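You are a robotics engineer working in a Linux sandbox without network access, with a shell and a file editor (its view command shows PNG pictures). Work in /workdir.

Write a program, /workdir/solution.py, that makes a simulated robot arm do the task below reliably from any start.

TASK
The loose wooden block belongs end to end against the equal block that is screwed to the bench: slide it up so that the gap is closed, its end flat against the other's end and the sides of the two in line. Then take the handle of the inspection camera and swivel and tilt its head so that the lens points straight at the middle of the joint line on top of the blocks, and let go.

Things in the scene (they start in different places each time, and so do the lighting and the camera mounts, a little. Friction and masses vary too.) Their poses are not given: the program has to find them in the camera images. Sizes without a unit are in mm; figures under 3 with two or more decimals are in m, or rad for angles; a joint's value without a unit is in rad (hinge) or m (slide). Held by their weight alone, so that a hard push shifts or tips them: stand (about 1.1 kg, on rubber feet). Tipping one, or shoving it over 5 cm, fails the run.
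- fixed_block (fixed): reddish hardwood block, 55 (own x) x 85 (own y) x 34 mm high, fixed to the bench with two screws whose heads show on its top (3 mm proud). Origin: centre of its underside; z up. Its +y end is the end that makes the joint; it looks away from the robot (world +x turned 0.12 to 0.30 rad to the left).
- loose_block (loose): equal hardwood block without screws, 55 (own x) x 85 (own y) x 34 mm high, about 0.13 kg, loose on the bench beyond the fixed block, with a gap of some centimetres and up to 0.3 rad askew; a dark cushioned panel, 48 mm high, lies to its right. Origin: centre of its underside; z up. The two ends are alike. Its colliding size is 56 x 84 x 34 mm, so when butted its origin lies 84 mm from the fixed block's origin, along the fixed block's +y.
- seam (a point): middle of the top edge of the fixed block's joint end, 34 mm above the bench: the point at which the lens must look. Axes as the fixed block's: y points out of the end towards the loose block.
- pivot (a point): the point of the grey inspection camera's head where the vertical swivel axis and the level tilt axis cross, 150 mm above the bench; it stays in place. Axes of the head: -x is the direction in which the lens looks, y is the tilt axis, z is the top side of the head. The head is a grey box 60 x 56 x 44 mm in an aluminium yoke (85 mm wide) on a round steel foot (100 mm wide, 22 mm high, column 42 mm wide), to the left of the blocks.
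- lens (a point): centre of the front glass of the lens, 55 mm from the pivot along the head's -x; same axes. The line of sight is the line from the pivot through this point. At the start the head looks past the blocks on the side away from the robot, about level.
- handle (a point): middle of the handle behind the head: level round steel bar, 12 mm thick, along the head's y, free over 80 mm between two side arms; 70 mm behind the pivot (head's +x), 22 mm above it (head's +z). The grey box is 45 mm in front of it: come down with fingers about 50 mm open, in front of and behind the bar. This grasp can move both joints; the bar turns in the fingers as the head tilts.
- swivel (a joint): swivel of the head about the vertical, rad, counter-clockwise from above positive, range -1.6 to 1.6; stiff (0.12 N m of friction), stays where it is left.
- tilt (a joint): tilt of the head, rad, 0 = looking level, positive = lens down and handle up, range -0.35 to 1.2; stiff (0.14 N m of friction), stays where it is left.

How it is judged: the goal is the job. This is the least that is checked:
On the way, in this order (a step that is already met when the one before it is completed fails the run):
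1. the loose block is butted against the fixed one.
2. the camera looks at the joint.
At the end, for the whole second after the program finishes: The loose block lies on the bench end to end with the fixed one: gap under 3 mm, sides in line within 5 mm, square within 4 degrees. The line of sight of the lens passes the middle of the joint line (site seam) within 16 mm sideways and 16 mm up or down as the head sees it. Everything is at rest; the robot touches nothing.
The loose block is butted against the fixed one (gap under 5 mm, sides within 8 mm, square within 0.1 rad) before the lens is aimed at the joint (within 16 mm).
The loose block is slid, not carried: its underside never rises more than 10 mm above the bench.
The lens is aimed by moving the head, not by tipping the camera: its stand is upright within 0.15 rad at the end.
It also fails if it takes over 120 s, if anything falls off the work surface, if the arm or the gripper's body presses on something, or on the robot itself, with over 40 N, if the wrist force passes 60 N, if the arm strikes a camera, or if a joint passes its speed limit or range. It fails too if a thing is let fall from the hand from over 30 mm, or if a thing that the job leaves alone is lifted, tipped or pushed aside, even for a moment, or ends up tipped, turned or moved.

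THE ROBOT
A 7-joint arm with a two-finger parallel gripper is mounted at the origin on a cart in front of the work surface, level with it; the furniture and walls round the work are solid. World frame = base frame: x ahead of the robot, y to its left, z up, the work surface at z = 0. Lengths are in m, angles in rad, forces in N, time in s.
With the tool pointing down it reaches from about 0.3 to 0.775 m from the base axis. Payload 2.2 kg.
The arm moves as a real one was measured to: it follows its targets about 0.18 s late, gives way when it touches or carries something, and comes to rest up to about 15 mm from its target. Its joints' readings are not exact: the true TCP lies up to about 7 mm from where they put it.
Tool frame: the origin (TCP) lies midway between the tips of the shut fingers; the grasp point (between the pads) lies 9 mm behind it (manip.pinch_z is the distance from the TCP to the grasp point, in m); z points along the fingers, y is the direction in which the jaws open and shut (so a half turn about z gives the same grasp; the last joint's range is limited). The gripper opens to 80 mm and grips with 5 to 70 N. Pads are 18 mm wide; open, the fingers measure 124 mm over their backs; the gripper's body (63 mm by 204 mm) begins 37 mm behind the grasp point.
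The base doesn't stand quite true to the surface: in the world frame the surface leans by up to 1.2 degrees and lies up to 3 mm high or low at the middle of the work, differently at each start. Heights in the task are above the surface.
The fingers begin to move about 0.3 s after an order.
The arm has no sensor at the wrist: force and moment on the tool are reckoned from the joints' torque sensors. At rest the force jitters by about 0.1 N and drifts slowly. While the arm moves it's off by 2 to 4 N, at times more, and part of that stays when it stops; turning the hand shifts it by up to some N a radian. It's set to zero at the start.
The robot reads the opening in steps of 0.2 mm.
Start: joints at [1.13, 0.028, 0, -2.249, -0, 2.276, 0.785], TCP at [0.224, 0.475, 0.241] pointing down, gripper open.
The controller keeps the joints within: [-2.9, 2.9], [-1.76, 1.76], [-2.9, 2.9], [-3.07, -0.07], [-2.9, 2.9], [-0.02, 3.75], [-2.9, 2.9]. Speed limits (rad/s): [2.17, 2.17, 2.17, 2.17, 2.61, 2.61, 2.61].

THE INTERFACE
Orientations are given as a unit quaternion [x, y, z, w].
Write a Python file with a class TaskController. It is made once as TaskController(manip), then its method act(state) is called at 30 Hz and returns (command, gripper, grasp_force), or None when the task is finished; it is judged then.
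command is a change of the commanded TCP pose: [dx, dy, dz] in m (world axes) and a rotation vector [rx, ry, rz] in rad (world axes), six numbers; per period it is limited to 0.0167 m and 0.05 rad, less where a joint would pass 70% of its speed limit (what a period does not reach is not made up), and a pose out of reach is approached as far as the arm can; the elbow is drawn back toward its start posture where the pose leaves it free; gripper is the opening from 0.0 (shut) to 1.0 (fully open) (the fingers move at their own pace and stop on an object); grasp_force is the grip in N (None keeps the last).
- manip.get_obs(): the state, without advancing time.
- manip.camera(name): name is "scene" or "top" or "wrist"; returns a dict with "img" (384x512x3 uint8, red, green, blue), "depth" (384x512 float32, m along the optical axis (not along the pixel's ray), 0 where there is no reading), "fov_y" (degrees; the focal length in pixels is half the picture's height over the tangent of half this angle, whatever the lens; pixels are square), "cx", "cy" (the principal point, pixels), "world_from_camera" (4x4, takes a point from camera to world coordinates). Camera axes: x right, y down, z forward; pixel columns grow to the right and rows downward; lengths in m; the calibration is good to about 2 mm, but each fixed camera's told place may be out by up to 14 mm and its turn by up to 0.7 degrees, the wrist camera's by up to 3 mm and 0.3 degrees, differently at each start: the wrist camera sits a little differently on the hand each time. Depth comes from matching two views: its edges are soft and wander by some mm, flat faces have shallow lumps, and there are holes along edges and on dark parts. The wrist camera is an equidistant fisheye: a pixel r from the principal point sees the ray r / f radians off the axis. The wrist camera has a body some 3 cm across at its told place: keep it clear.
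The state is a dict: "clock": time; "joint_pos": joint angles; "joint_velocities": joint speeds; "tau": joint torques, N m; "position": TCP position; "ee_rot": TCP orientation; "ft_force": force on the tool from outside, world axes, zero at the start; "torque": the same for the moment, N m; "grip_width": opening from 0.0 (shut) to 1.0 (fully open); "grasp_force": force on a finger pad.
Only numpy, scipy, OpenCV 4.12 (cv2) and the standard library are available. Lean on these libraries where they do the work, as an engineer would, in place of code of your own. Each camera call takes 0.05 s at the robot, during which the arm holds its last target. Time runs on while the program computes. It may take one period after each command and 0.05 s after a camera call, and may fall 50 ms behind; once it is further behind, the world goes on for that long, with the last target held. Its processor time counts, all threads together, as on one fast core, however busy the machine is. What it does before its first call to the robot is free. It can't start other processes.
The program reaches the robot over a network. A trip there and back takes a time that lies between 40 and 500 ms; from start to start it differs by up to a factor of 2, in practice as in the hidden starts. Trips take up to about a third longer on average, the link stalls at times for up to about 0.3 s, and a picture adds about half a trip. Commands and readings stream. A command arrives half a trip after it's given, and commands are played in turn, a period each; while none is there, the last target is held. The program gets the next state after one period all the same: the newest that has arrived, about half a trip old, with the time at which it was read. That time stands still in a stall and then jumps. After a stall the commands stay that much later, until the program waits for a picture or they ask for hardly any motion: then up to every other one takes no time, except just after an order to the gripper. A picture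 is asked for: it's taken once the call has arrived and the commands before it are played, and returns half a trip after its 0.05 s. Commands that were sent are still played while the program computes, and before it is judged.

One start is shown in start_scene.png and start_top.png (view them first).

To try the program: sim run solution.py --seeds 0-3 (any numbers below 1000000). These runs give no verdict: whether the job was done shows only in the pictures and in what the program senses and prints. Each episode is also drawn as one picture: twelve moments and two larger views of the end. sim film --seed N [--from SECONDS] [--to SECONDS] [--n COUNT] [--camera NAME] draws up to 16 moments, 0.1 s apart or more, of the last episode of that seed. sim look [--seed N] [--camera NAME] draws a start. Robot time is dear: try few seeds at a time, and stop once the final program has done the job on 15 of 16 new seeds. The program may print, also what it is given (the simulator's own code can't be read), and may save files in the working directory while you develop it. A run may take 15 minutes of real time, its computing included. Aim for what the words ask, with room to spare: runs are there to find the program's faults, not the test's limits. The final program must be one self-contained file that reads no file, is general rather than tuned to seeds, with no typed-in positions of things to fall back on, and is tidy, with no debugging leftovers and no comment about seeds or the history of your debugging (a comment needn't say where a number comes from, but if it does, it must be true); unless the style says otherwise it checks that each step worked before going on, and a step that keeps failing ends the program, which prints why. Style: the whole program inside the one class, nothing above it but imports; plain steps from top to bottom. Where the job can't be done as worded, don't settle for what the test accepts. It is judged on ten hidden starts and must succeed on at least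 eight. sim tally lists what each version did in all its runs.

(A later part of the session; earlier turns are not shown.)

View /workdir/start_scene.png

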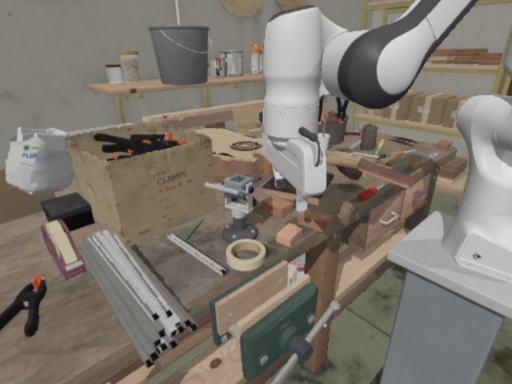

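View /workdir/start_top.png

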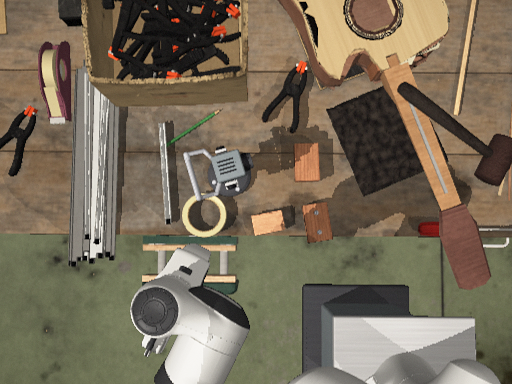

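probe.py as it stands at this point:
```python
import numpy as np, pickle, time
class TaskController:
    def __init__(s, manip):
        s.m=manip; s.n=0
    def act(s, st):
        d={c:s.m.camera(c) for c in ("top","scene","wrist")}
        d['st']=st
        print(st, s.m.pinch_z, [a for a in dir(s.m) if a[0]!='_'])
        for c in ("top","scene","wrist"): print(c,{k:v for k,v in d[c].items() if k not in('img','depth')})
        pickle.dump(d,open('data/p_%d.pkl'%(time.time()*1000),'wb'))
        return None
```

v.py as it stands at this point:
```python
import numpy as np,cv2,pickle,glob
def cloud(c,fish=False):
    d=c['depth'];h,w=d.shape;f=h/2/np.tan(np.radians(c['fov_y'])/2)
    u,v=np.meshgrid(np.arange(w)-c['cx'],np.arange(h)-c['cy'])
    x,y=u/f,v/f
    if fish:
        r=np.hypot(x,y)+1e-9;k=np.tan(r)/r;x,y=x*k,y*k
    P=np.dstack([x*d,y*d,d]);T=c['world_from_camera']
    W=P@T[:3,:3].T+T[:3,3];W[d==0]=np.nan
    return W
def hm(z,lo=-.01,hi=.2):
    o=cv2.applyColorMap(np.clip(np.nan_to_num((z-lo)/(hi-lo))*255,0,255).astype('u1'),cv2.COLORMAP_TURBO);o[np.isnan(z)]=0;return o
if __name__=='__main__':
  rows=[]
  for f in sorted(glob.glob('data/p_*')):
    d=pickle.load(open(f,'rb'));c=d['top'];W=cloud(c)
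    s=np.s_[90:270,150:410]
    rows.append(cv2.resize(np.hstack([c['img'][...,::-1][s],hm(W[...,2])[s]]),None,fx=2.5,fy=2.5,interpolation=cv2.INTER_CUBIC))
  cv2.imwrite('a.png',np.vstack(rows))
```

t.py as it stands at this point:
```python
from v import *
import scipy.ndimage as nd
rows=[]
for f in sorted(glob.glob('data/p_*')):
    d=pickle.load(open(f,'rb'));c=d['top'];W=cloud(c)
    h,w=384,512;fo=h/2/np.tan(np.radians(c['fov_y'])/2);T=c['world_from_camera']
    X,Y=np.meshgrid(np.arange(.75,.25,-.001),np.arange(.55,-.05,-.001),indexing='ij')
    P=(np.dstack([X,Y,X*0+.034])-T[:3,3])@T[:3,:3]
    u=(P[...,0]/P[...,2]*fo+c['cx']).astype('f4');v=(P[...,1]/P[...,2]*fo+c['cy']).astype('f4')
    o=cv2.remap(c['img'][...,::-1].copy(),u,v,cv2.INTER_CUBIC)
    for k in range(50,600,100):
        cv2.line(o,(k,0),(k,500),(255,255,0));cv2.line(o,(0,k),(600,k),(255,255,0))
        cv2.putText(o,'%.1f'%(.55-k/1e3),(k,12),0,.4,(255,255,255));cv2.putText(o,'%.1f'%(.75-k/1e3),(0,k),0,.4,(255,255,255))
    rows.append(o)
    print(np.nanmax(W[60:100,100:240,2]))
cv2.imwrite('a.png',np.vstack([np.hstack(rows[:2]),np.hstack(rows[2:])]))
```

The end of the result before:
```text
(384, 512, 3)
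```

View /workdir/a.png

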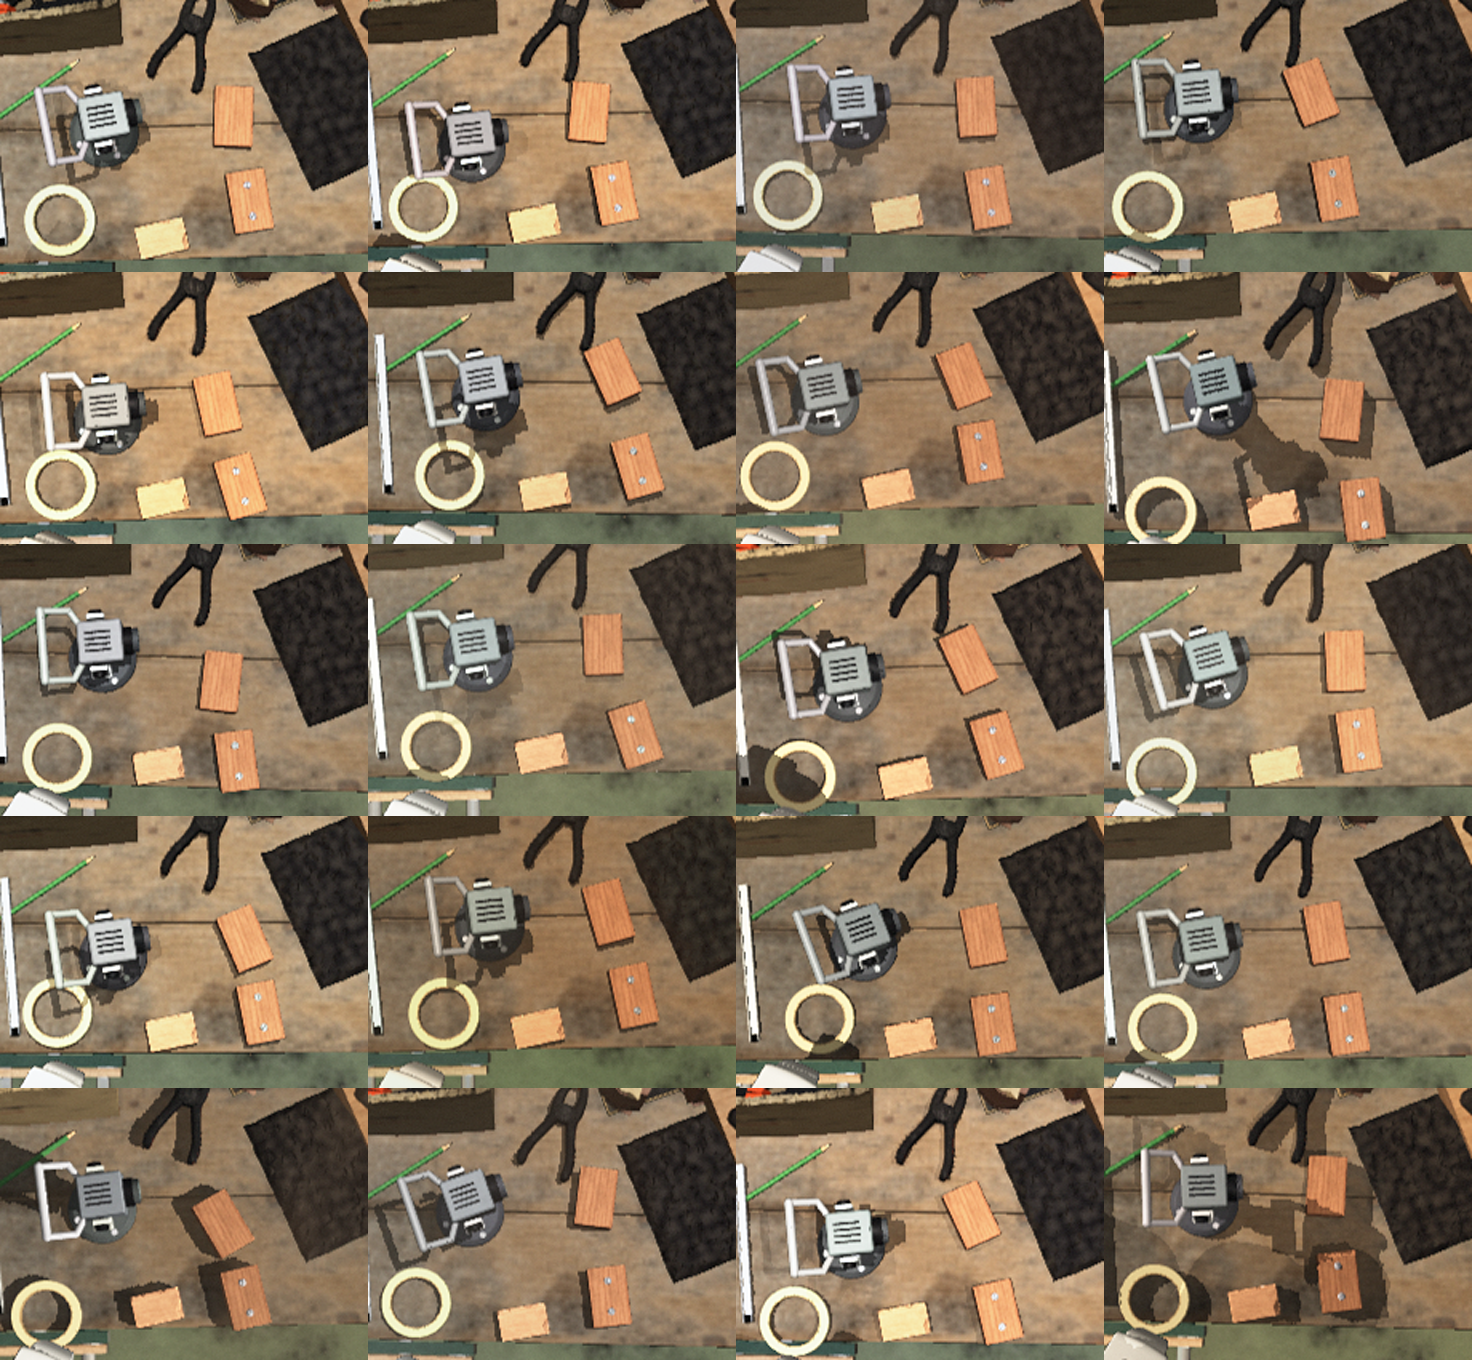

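```bash
cd /workdir; cat > probe.py <<'E'
import numpy as np, pickle, time
from scipy.spatial.transform import Rotation as R
class TaskController:
    def __init__(s, manip):
        s.m=manip; s.g=s.job(); s.log=[]; s.pics=[]; s.grip=1.
    def act(s, st):
        s.st=st
        c=next(s.g,None)
        if c is None:
            pickle.dump((s.log,s.pics),open('data/q_%d.pkl'%(time.time()*1000),'wb')); return None
        s.log.append((st,s.p.copy(),s.yaw))
        return c,s.grip,10.
    def go(s,p,yaw,T,w=1.2):
        p0,y0=s.p.copy(),s.yaw;n=int(T*30)
        for i in range(1,n+1):
            a=(1-np.cos(np.pi*i/n))/2
            q=p0+a*(np.array(p)-p0);y=y0+a*(yaw-y0)
            c=np.r_[q-s.p,0,0,y-s.yaw];s.p=q;s.yaw=y
            yield c
        for i in range(int(w*30)): yield np.zeros(6)
        r=R.from_quat(s.st['ee_rot'])*(R.from_euler('z',yaw)*R.from_euler('x',np.pi)).inv()
        print(round(s.st['clock'],1),np.round((s.st['position']-p)*1e3,1),r.as_rotvec().round(3),s.st['ft_force'].round(1),s.st['joint_pos'].round(2))
    def snap(s,n='wrist'):
        c=s.m.camera(n);c['st']=s.m.get_obs();c['name']=n;s.pics.append(c)
    def job(s):
        s.p=s.st['position'].copy();s.yaw=1.13
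        s.snap('top');s.snap()
        yield from s.go([.26,.42,.30],.8,1,0)
        yield from s.go([.49,.42,.30],.15,2);s.snap()
        s.grip=.6
        yield from s.go([.49,.44,.23],.15,1);s.snap()
        yield from s.go([.49,.44,.30],.15,1,0)
        yield from s.go([.44,.2,.28],-1.2,2.5);s.snap()
        yield from s.go([.44,.2,.14],-1.2,1.5);s.snap()
        yield from s.go([.44,.2,.08],-1.2,1);s.snap()
        for k in range(4):
            yield from s.go([.44+.002*k+.002,.2+.002*k+.002,.08],-1.2,.2,.7)
E
sim run probe.py --seeds 0-0; sim run probe.py --seeds 23-23; cat > t.py <<'E'
from v import *
for k,f in enumerate(sorted(glob.glob('data/q_*'))):
    log,p=pickle.load(open(f,'rb'))
    rows=[np.hstack([c['img'][...,::-1],hm(cloud(c,True)[...,2],*((-.01,.22) if i<3 else (-.01,.06)))]) for i,c in enumerate(p[2:])]
    cv2.imwrite(f'a{k}.png',np.vstack(rows))
E
python3 t.py
```

View /workdir/a0.png

View /workdir/a1.png

```text
seed 0: ran (25.74 s)
  peaks (forces smoothed over 0.04 s; joint_speed as a share of its limit): {'wrist_N': 0.7, 'joint_speed': 0.25}
  printed:
    2.1 [-19.4  41.7 -43.8] [0.    0.    0.225] [-1.5  0.7 -3. ] [ 1.11 -0.01 -0.02 -2.25 -0.    2.24  0.85]
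    5.3 [-1.4 -5.3 -0.4] [-0.007 -0.017  0.016] [ 3.8 -4.9 -1.3] [ 0.82  0.29 -0.12 -1.73  0.02  2.03  1.31]
    8.2 [-1.4 -3.5 -0.1] [-0.01   0.005  0.012] [ 7.6 -2.8 -0.8] [ 0.78  0.41 -0.05 -1.73  0.02  2.13  1.34]
    9.8 [  1.1  -0.2 -52.6] [ 0.004 -0.002  0.01 ] [ 5.8 -4.4 -0.9] [ 0.77  0.4  -0.04 -1.71  0.02  2.11  1.34]
    13.5 [ 5.7  3.3 -1.5] [0.002 0.023 0.008] [  2.3 -14.2  -0.3] [ 0.54 -0.11 -0.11 -2.31 -0.    2.17  2.41]
    16.9 [ 2.1 -0.7  1.4] [-0.012  0.009  0.008] [  1.7 -13.9   0.1] [ 0.48  0.12 -0.05 -2.44 -0.    2.55  2.41]
    19.8 [-0.  -1.8  0.9] [-0.013  0.007  0.009] [  2.8 -12.8  -0.6] [ 0.46  0.27 -0.03 -2.45 -0.    2.7   2.41]
    21.3 [-2.3 -2.9  0.9] [-0.012  0.007  0.011] [  2.3 -12.7   0.4] [ 0.45  0.27 -0.03 -2.45 -0.    2.7   2.41]
    22.2 [-4.6 -4.   1. ] [-0.011  0.007  0.012] [  2.3 -12.7  -0.3] [ 0.45  0.27 -0.02 -2.45 -0.    2.7   2.41]
    23.1 [-5.  -4.3  2.3] [-0.009  0.004  0.014] [  2.  -15.8   0.5] [ 0.45  0.27 -0.02 -2.44 -0.    2.7   2.41]
    24.0 [-5.  -4.4  2.7] [-0.007  0.001  0.014] [  2.4 -14.6  -2.5] [ 0.45  0.27 -0.02 -2.44 -0.    2.7   2.41]
seed 0 drawn, picture: /workdir/pics/film_5_0.png
1 run
seed 23: ran (26.79 s)
  peaks (forces smoothed over 0.04 s; joint_speed as a share of its limit): {'wrist_N': 0.82, 'joint_speed': 0.25}
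  printed:
    2.3 [-24.8  47.1 -50.9] [ 0.    -0.     0.263] [-0.6  2.6 -1.3] [ 1.12  0.01 -0.01 -2.25 -0.    2.26  0.83]
    5.5 [-1.4 -5.4 -0.4] [-0.008 -0.017  0.016] [-2.5 -4.1 -0. ] [ 0.82  0.29 -0.12 -1.73  0.02  2.03  1.31]
    8.5 [-1.3 -3.8  0.1] [-0.011  0.004  0.012] [-1.5 -4.3  0.7] [ 0.78  0.41 -0.06 -1.73  0.02  2.13  1.34]
    10.4 [  0.9  -0.5 -58.5] [ 0.002 -0.001  0.01 ] [-0.1 -2.8 -2.2] [ 0.77  0.4  -0.04 -1.72  0.02  2.12  1.34]
    14.1 [ 5.6  3.4 -1.5] [0.002 0.024 0.008] [-9.4 -6.8 -1.7] [ 0.54 -0.11 -0.12 -2.31 -0.    2.17  2.41]
    17.6 [ 2.1 -0.7  1.4] [-0.012  0.008  0.008] [-9.  -5.3  1.6] [ 0.48  0.12 -0.05 -2.44 -0.    2.55  2.41]
    20.6 [-0.  -1.9  0.9] [-0.013  0.007  0.009] [-10.7  -5.7   0.6] [ 0.46  0.27 -0.03 -2.45 -0.    2.7   2.41]
    22.3 [-2.3 -3.   0.9] [-0.012  0.007  0.01 ] [-11.2  -6.1   0.7] [ 0.45  0.27 -0.03 -2.45 -0.    2.7   2.41]
    23.2 [-4.6 -4.1  1. ] [-0.011  0.007  0.012] [-10.1  -5.3   0.2] [ 0.45  0.27 -0.02 -2.45 -0.    2.7   2.41]
    24.1 [-5.1 -4.4  2.2] [-0.009  0.004  0.013] [-9.9 -7.1  0.5] [ 0.45  0.27 -0.02 -2.44 -0.    2.7   2.41]
    25.0 [-5.2 -4.5  2.8] [-0.007  0.001  0.014] [-9.8 -5.5  1.1] [ 0.45  0.27 -0.02 -2.44 -0.    2.7   2.41]
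seed 23 drawn, picture: /workdir/pics/film_6_23.png
1 run
```

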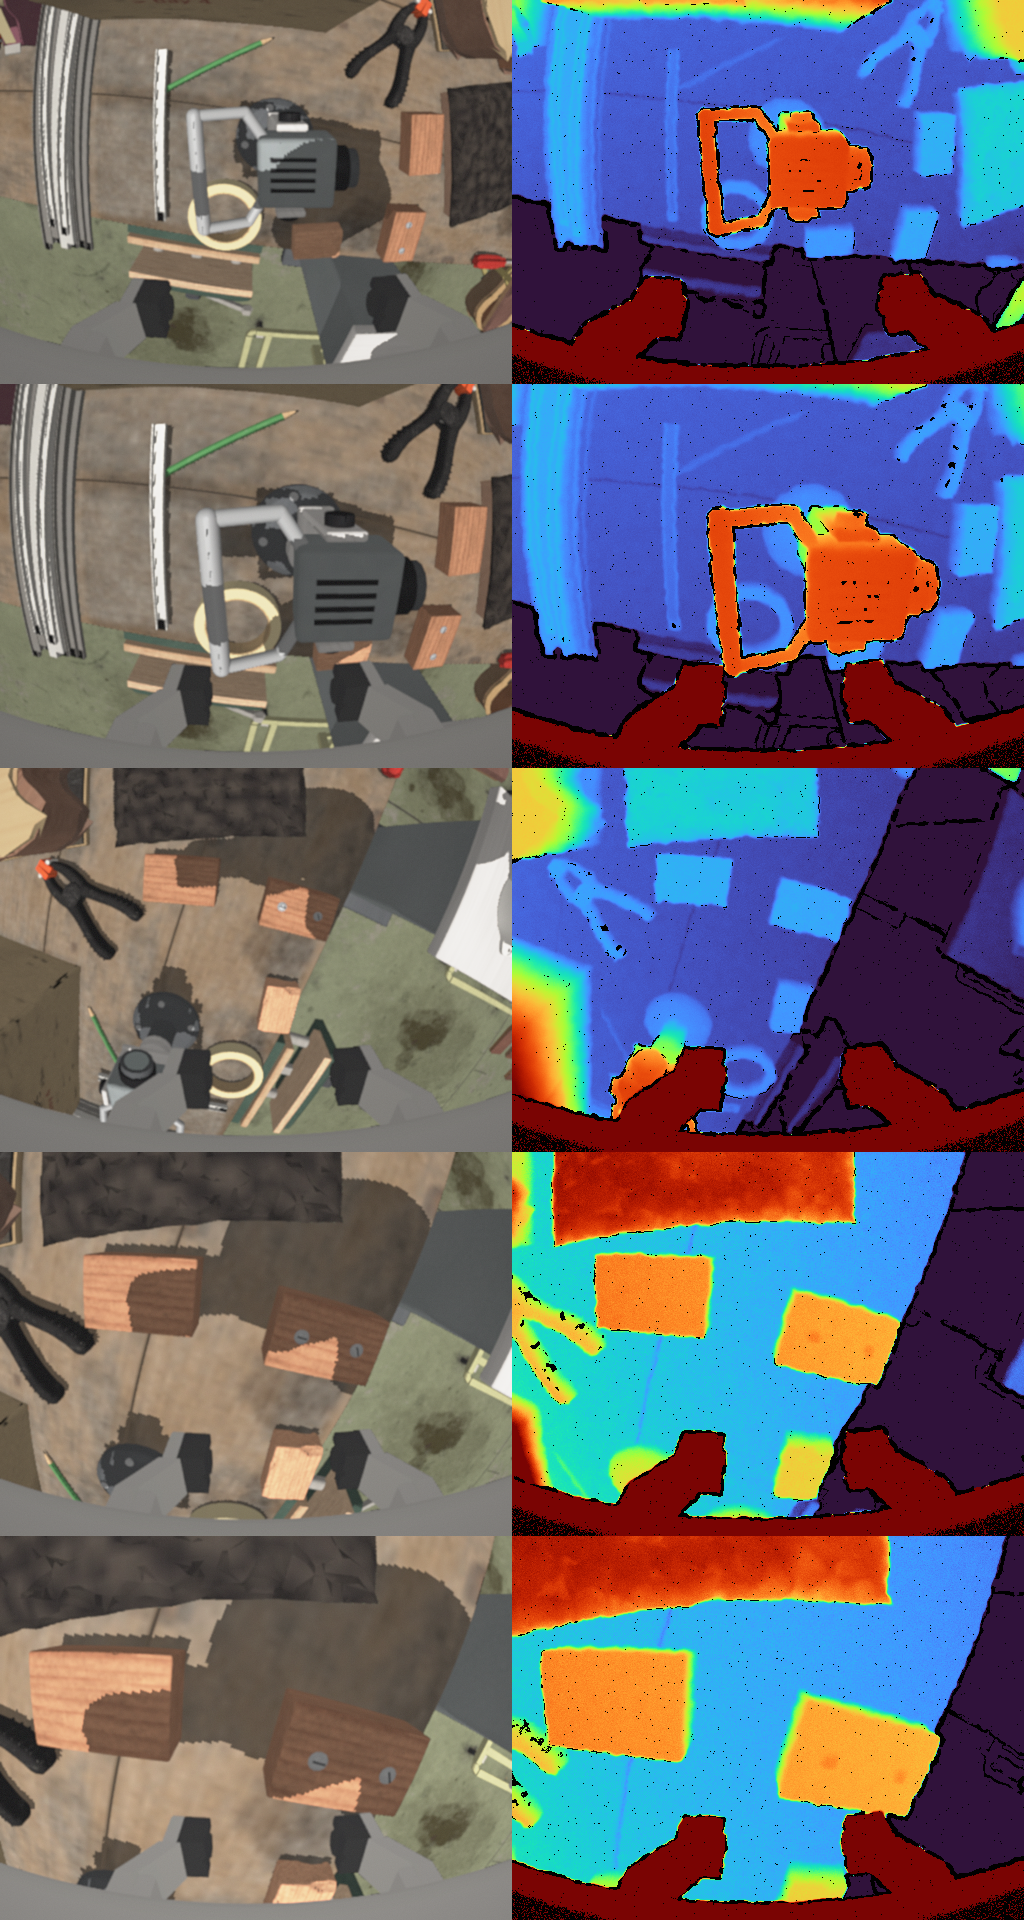

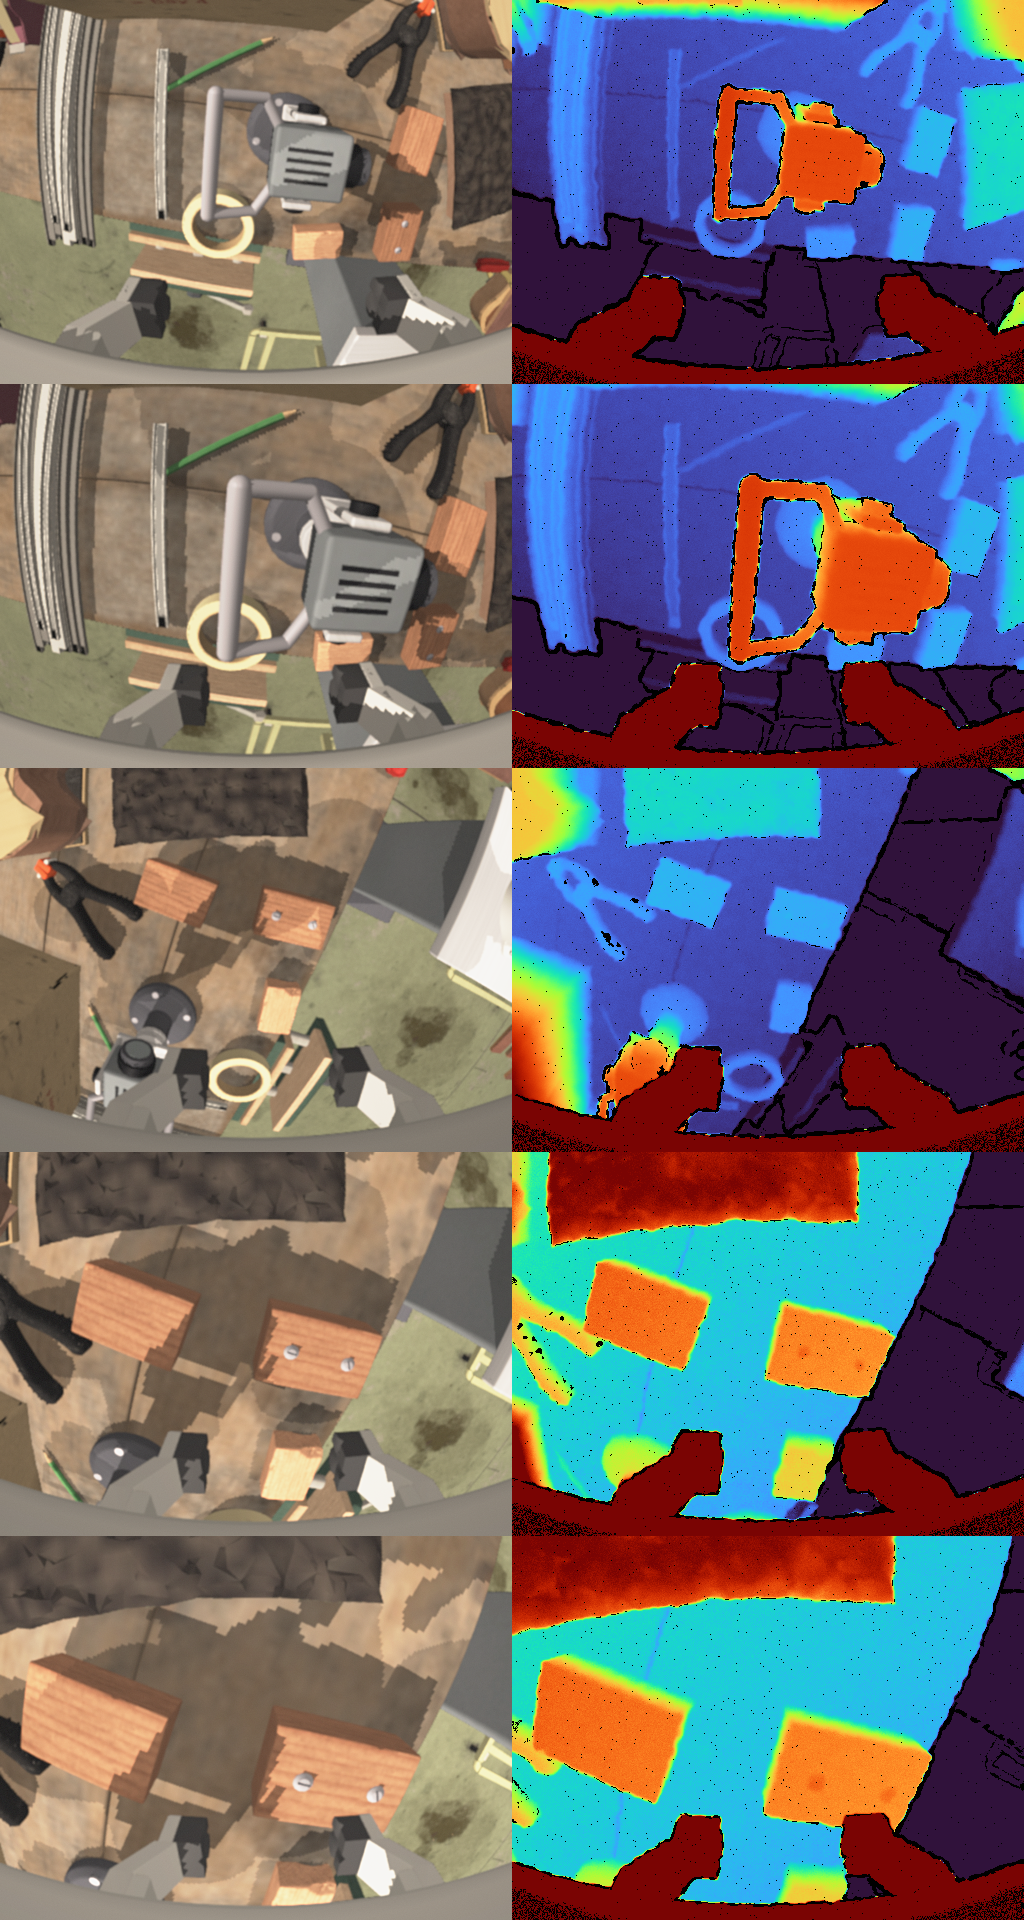

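```bash
cd /workdir; cat > t.py <<'E'
from v import *
from scipy.spatial.transform import Rotation as R
from scipy.optimize import least_squares
import scipy.ndimage as nd
np.set_printoptions(precision=4,suppress=True,linewidth=150)
def scat(P,a,b,ca,cb,s=4000,n=(500,700),col=None):
    im=np.zeros(n+(3,),'u1');u=((P[:,a]-ca)*s+n[1]/2).astype(int);v=(-(P[:,b]-cb)*s+n[0]/2).astype(int)
    ok=(u>=0)&(u<n[1])&(v>=0)&(v<n[0])
    for k in np.arange(-1,1,.01):
        cv2.line(im,(int((k-ca)*s+n[1]/2),0),(int((k-ca)*s+n[1]/2),n[0]),(50,50,50));cv2.line(im,(0,int(-(k-cb)*s+n[0]/2)),(n[1],int(-(k-cb)*s+n[0]/2)),(50,50,50))
    im[v[ok],u[ok]]=255 if col is None else col[ok];return im
def plane(P):
    m=np.abs(P[:,2]-np.median(P[:,2]))<.012
    for t in (.006,.004,.002,.002):
        k=np.linalg.lstsq(np.c_[P[m,0]-.45,P[m,1]-.25,np.ones(m.sum())],P[m,2],rcond=None)[0]
        r=P[:,2]-np.c_[P[:,0]-.45,P[:,1]-.25,np.ones(len(P))]@k;m=abs(r)<t
    return k,r[m].std()
if __name__=='__main__':
  out=[]
  for k,f in enumerate(sorted(glob.glob('data/q_*'))):
    log,p=pickle.load(open(f,'rb'))
    for i,c in enumerate(p[1:],1):
        W=cloud(c,True);P=W[np.isfinite(W[...,0])];st=c['st']
        T=c['world_from_camera'];Rt=R.from_quat(st['ee_rot']).as_matrix()
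        print(i,'cam in tool',Rt.T@(T[:3,3]-st['position']),R.from_matrix(Rt.T@T[:3,:3]).as_rotvec(),st['grip_width'])
        L=(P-st['position'])@Rt
        F=L[(abs(L[:,0])<.02)&(abs(L[:,1])<.07)&(L[:,2]>-.012)&(L[:,2]<.008)]
        for s in(1,-1):
            G=F[F[:,1]*s>0];print('   finger',np.percentile(G,[2,50,98],axis=0).T.ravel()*1e3)
        if i==1:continue
        pl,sd=plane(P[(P[:,2]>-.02)&(P[:,2]<.02)&(P[:,0]>.35)]);print('   plane',pl,sd)
        h=W[...,2]-(pl[0]*(W[...,0]-.45)+pl[1]*(W[...,1]-.25)+pl[2])
        lab,n=nd.label(nd.binary_opening(abs(h-.034)<.004,iterations=1))
        for j in range(1,n+1):
            m=lab==j
            if m.sum()>1000:
                r=cv2.minAreaRect((W[m][:,:2]*1e3).astype('f4'));print('   ',np.r_[r[0],r[1],r[2]].round(1),np.median(h[m]))
        if i==3:
            Q=np.c_[W[...,:2].reshape(-1,2),h.ravel()];Q=Q[np.isfinite(Q[:,0])];Q=Q[Q[:,2]<.2]
            Q=Q[(abs(Q[:,0]-.5)<.07)&(abs(Q[:,1]-.39)<.1)];H=Q[Q[:,2]>.1]
            out.append(np.hstack([scat(H,1,0,.39,.5,col=hm(H[:,2:],.12,.19)[:,0]),scat(Q,1,2,.39,.14)]))
        if i==6 and k==1:
            L=L[(L[:,2]<.02)];out.append(np.hstack([scat(L,1,2,0,-.02),scat(L[abs(L[:,1])<.06],0,2,0,-.02)]))
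  cv2.imwrite('a.png',np.vstack(out))
E
python3 t.py
```

View /workdir/a.png

```text
1 cam in tool [ 0.0752 -0.0071 -0.0918] [-0.2779 -0.278   1.5539] 1.0002484472049689
   finger [-13.8016   5.0181   8.5549  39.5909  41.6478  60.2624 -11.7136  -8.0572   3.9608]
   finger [-14.5431   6.7387   8.8214 -58.7772 -42.1898 -39.5763 -11.8227  -8.3941   4.0327]
2 cam in tool [ 0.0752 -0.0071 -0.0919] [-0.2784 -0.2761  1.5537] 1.0002484472049689
   finger [-15.9555   4.9881   8.8106  39.6979  41.5416  57.8218 -11.8714  -8.1493   3.1027]
   finger [-13.7191   7.0708   8.9638 -59.0781 -42.3064 -39.2296 -11.7628  -8.3763   2.4205]
   plane [0.0202 0.0108 0.0089] 0.0008406746702179497
    [541.3 193.6  84.1  56.3  16. ] 0.033372062012810524
    [403.7 178.9  79.7  55.7   6.4] 0.033520422657202106
3 cam in tool [ 0.0752 -0.0071 -0.0919] [-0.278  -0.2771  1.5538] 0.6001490683229813
   finger [-16.166    6.5629   8.7712  23.7803  27.4256  47.0626 -11.8345  -8.2142   3.4976]
   finger [-14.4402   7.6544   9.085  -43.113  -28.011  -23.4565 -11.8755  -8.3723   4.6984]
   plane [0.0197 0.0118 0.0081] 0.0007978529487720581
    [540.9 194.1  84.3  57.1  13.6] 0.03345677924876405
    [402.3 178.4  83.   58.6   7.1] 0.03348219724723299
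4 cam in tool [ 0.0752 -0.0071 -0.0918] [-0.2784 -0.2784  1.5537] 0.6001490683229813
   finger [-15.5006   5.9349   8.7572  23.6436  26.8595  51.5302 -11.8848  -8.1282   4.081 ]
   finger [-12.3193   7.5202   8.8236 -44.4455 -28.0855 -23.4073 -11.8132  -8.077    4.7662]
   plane [0.0226 0.0069 0.0085] 0.0008154952545251942
    [541.2 190.2  84.4  52.9  14.2] 0.0334911066225439
    [402.  174.9  84.9  53.5   6.5] 0.03381747157954998
5 cam in tool [ 0.0752 -0.0071 -0.0918] [-0.2777 -0.2778  1.5538] 0.6001490683229813
   finger [-16.3406   6.389    8.6778  23.7245  27.26    45.4636 -11.7896  -8.1736   4.6354]
   finger [-13.6289   7.5353   8.9559 -44.123  -28.3025 -23.5546 -11.8516  -8.4688   5.3679]
   plane [0.0207 0.0108 0.0074] 0.0006977938755220293
    [538.1 193.2  85.6  55.5  15.8] 0.033586883435052714
    [398.9 177.9  85.2  55.7   7.2] 0.03368517249835097
6 cam in tool [ 0.0752 -0.0071 -0.0918] [-0.2777 -0.2778  1.5538] 0.6001490683229813
   finger [-15.5758   6.4519   8.7897  23.7327  27.0752  44.1978 -11.7933  -7.9509   4.2654]
   finger [-16.8468   7.5744   8.871  -42.3358 -27.7385 -23.4638 -11.8735  -8.2191   4.4362]
   plane [0.0196 0.0128 0.0069] 0.0006517227403549842
    [537.3 194.5  87.   56.   14.9] 0.03362772678602399
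    [397.  178.6  85.7  56.5   7.7] 0.03364719063193587
1 cam in tool [ 0.0752 -0.0071 -0.0918] [-0.2779 -0.278   1.5539] 1.0002484472049689
   finger [-14.8016   4.9307   9.034   39.3701  41.0161  59.281  -11.8341  -8.685    3.58  ]
   finger [-13.6176   6.7066   9.4416 -59.8494 -43.351  -40.4669 -11.8229  -8.6138   5.2325]
2 cam in tool [ 0.0751 -0.0072 -0.0919] [-0.2784 -0.2761  1.5537] 1.0002484472049689
   finger [-12.5842   5.1808   9.1484  39.49    41.2276  57.6095 -11.7877  -8.7953   2.8706]
   finger [-12.5271   6.6234   9.3171 -58.5161 -42.7895 -40.1603 -11.8616  -8.687    3.568 ]
   plane [ 0.0265 -0.0175  0.0093] 0.0008439387577315018
    [541.5 207.1  56.3  83.   88.7] 0.03391217015547206
    [404.7 187.9  83.9  56.2   8.1] 0.033884256545500015
3 cam in tool [ 0.0752 -0.0071 -0.0919] [-0.2781 -0.277   1.5538] 0.6001490683229813
   finger [-14.8282   6.7703   9.1721  23.2639  26.2136  42.3544 -11.802   -8.6861   4.4135]
   finger [-12.838    7.8514   9.2873 -46.6204 -29.253  -24.4207 -11.7928  -8.1472   5.2009]
   plane [ 0.0264 -0.0164  0.0093] 0.0007982872391299874
    [541.  209.   58.1  84.8  86.7] 0.03376767986623681
    [404.1 188.2  85.1  58.9   7.7] 0.033818155829291326
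4 cam in tool [ 0.0752 -0.0071 -0.0918] [-0.2784 -0.2784  1.5537] 0.6001490683229813
   finger [-14.7855   6.3576   8.9009  23.3151  26.004   47.3901 -11.8391  -8.5985   3.3844]
   finger [-16.4509   7.684    9.1938 -48.6506 -29.8824 -24.5366 -11.8579  -8.4568   4.5362]
   plane [ 0.0234 -0.0154  0.0078] 0.000818078651436358
    [542.  206.7  56.5  83.6  87.9] 0.033925720440034224
    [403.6 186.5  86.2  53.5   7.7] 0.03398889727857364
5 cam in tool [ 0.0752 -0.0071 -0.0918] [-0.2777 -0.2778  1.5538] 0.6001490683229813
   finger [-14.6609   6.9337   9.2275  23.286   26.2295  41.4378 -11.8113  -8.5249   3.9106]
   finger [-17.8698   7.8591   9.2386 -47.3297 -29.0746 -24.4366 -11.8709  -8.3279   5.7908]
   plane [ 0.0217 -0.0113  0.0082] 0.0007001975399098612
    [539.4 210.1  57.5  86.3  88.2] 0.033923718356050674
    [400.8 189.5  85.7  56.9   8.5] 0.033974834133204776
6 cam in tool [ 0.0752 -0.0071 -0.0918] [-0.2777 -0.2778  1.5538] 0.6001490683229813
   finger [-15.4928   6.7614   9.0317  23.213   26.2976  50.3978 -11.7712  -8.5392   4.4141]
   finger [-15.5307   7.7834   9.1988 -43.659  -29.4458 -24.2678 -11.8098  -8.3542   4.7611]
   plane [ 0.0205 -0.0093  0.0083] 0.0006536112399361823
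    [538.6 211.7  58.2  88.   88.8] 0.033928270700863405
    [399.5 190.4  87.5  57.1   8.3] 0.03398705429499555
```

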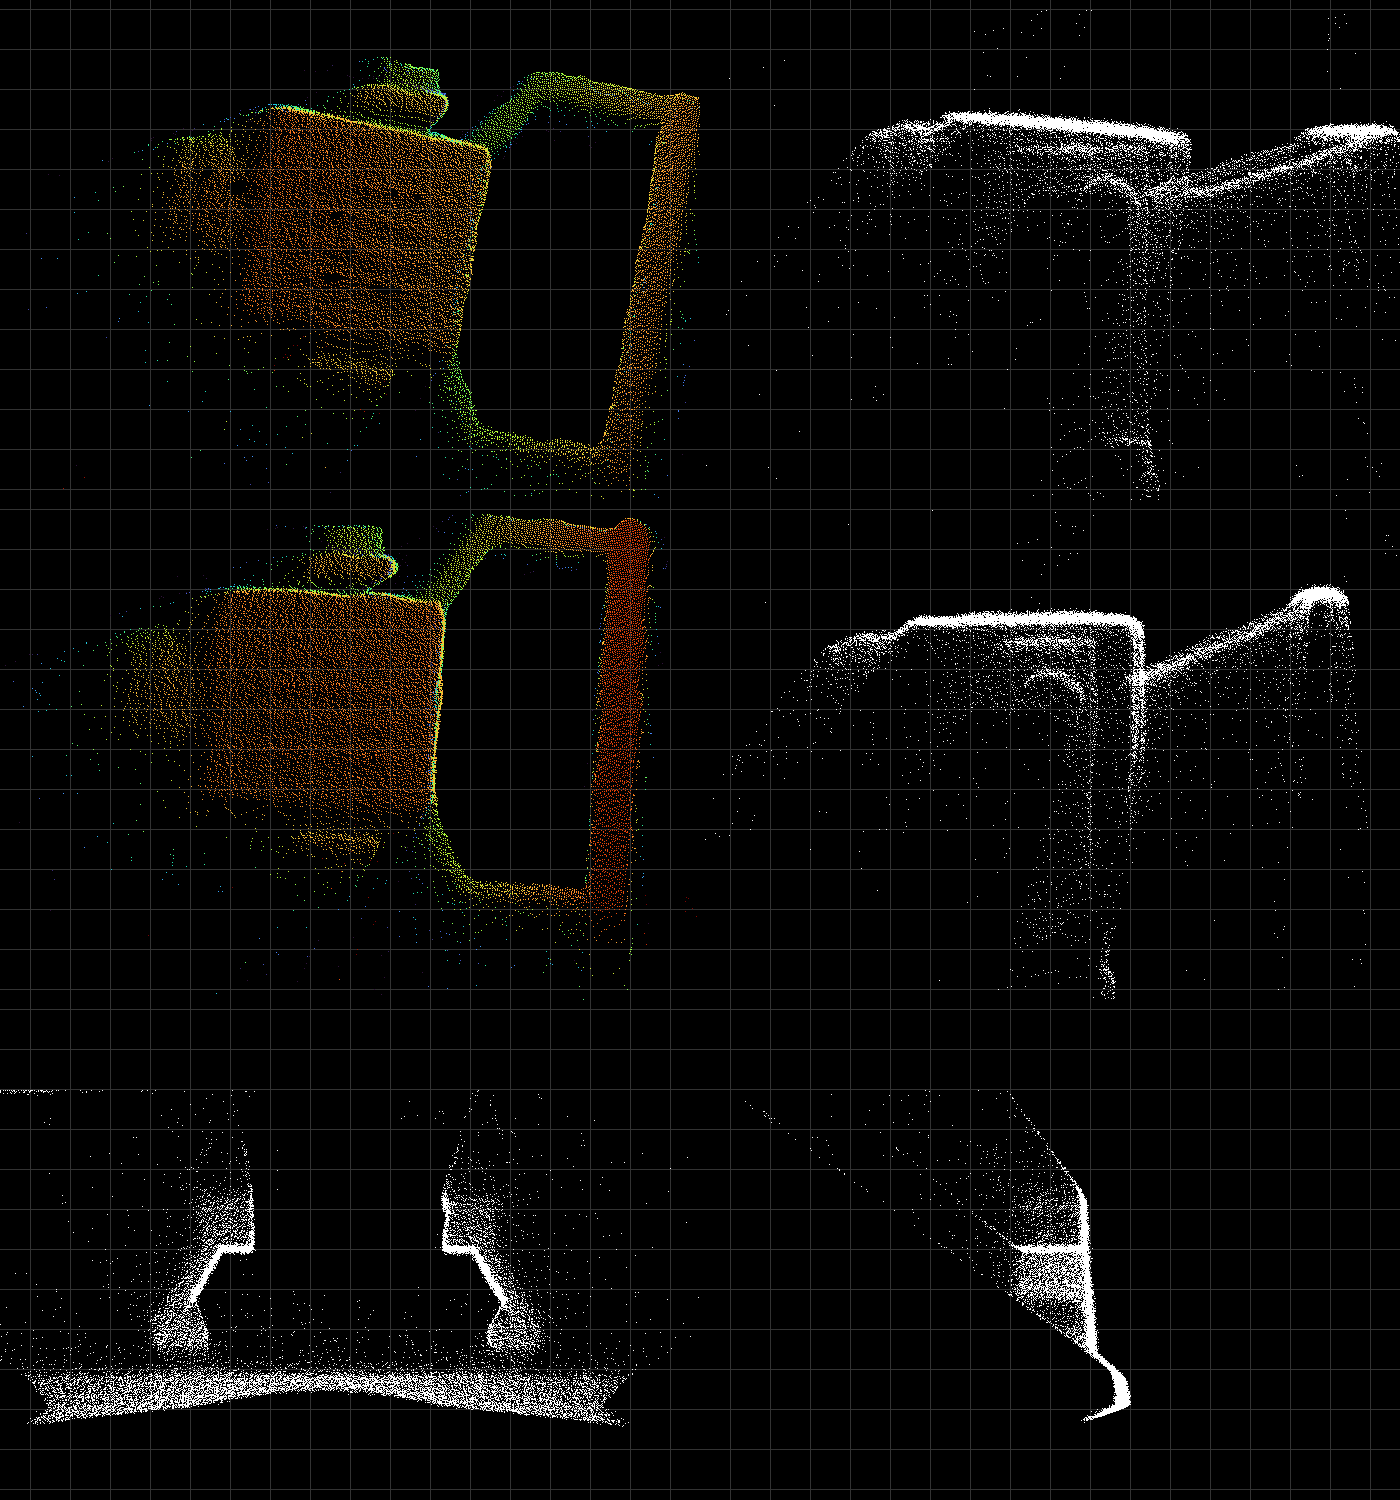

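```bash
cd /workdir; cat > t2.py <<'E'
from t import *
def sdf(L):
    q=abs(L-[-.005,0,0])-[.03,.028,.022]
    box=np.linalg.norm(np.maximum(q,0),axis=1)+np.minimum(q.max(1),0)
    bar=np.linalg.norm(np.c_[L[:,0]-.07,np.maximum(abs(L[:,1])-.045,0),L[:,2]-.022],axis=1)-.006
    return np.minimum(box,bar)
out=[]
for k,f in enumerate(sorted(glob.glob('data/q_*'))):
    log,p=pickle.load(open(f,'rb'))
    W=cloud(p[0]);P=W[np.isfinite(W[...,0])]
    for x in np.arange(.58,.72,.02):
        m=(abs(P[:,0]-x)<.01)&(P[:,1]>.33)&(P[:,1]<.62);print(round(x,2),np.percentile(P[m,2],99).round(3),end='; ')
    print()
    for i in (2,3):
        c=p[i];W=cloud(c,True);d=c['depth']
        ok=(cv2.morphologyEx(d,cv2.MORPH_GRADIENT,np.ones((3,3)))<.006)&(d>0)
        P=W[ok];P=P[(np.hypot(P[:,0]-.5,P[:,1]-.39)<.11)&(P[:,2]>.13)&(P[:,2]<.2)]
        loc=lambda v:R.from_euler('ZYX',[v[3],-v[4],v[5]]).inv().apply(P-v[:3])
        r=least_squares(lambda v:sdf(loc(v)),[.505,.375,.158,1.7,0,0],loss='soft_l1',f_scale=.002,x_scale=[1,1,1,15,15,15])
        r=least_squares(lambda v:sdf(loc(v)),r.x,loss='cauchy',f_scale=.001,x_scale=[1,1,1,15,15,15])
        print(r.x,len(P));L=loc(r.x)
        if i==3 or k==0: out.append(np.hstack([scat(L,0,1,.01,0,col=hm(L[:,2:],-.02,.03)[:,0]),scat(L,0,2,0.01,0)]))
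cv2.imwrite('a.png',np.vstack(out))
ims=[cv2.imread(f'pics/look_{i}.png')[90:260,160:390].astype('f4') for i in range(5,25)]
ims=[cv2.resize(hm((i[...,2]-i[...,1])/(i.sum(2)+30),0,.25),(345,255)) for i in ims]
cv2.imwrite('a0.png',np.vstack([np.hstack(ims[i:i+4]) for i in range(0,20,4)]))
for i in ims[::2]:print(end='')
E
python3 t2.py
```

View /workdir/a.png

View /workdir/a0.png

```text
0.58 0.028; 0.6 0.017; 0.62 0.186; 0.64 0.243; 0.66 0.24; 0.68 0.247; 0.7 0.232; 0.72 0.234; 
[ 0.5104  0.3933  0.1607  1.7835 -0.088  -0.0131] 7534
[ 0.5033  0.3941  0.1598  1.7552 -0.0865 -0.0215] 14690
0.58 0.038; 0.6 0.018; 0.62 0.241; 0.64 0.244; 0.66 0.25; 0.68 0.242; 0.7 0.237; 0.72 0.248; 
[ 0.5181  0.385   0.1593  1.6484 -0.006  -0.02  ] 7672
[ 0.5169  0.3871  0.1594  1.6365 -0.006  -0.0181] 15256
```

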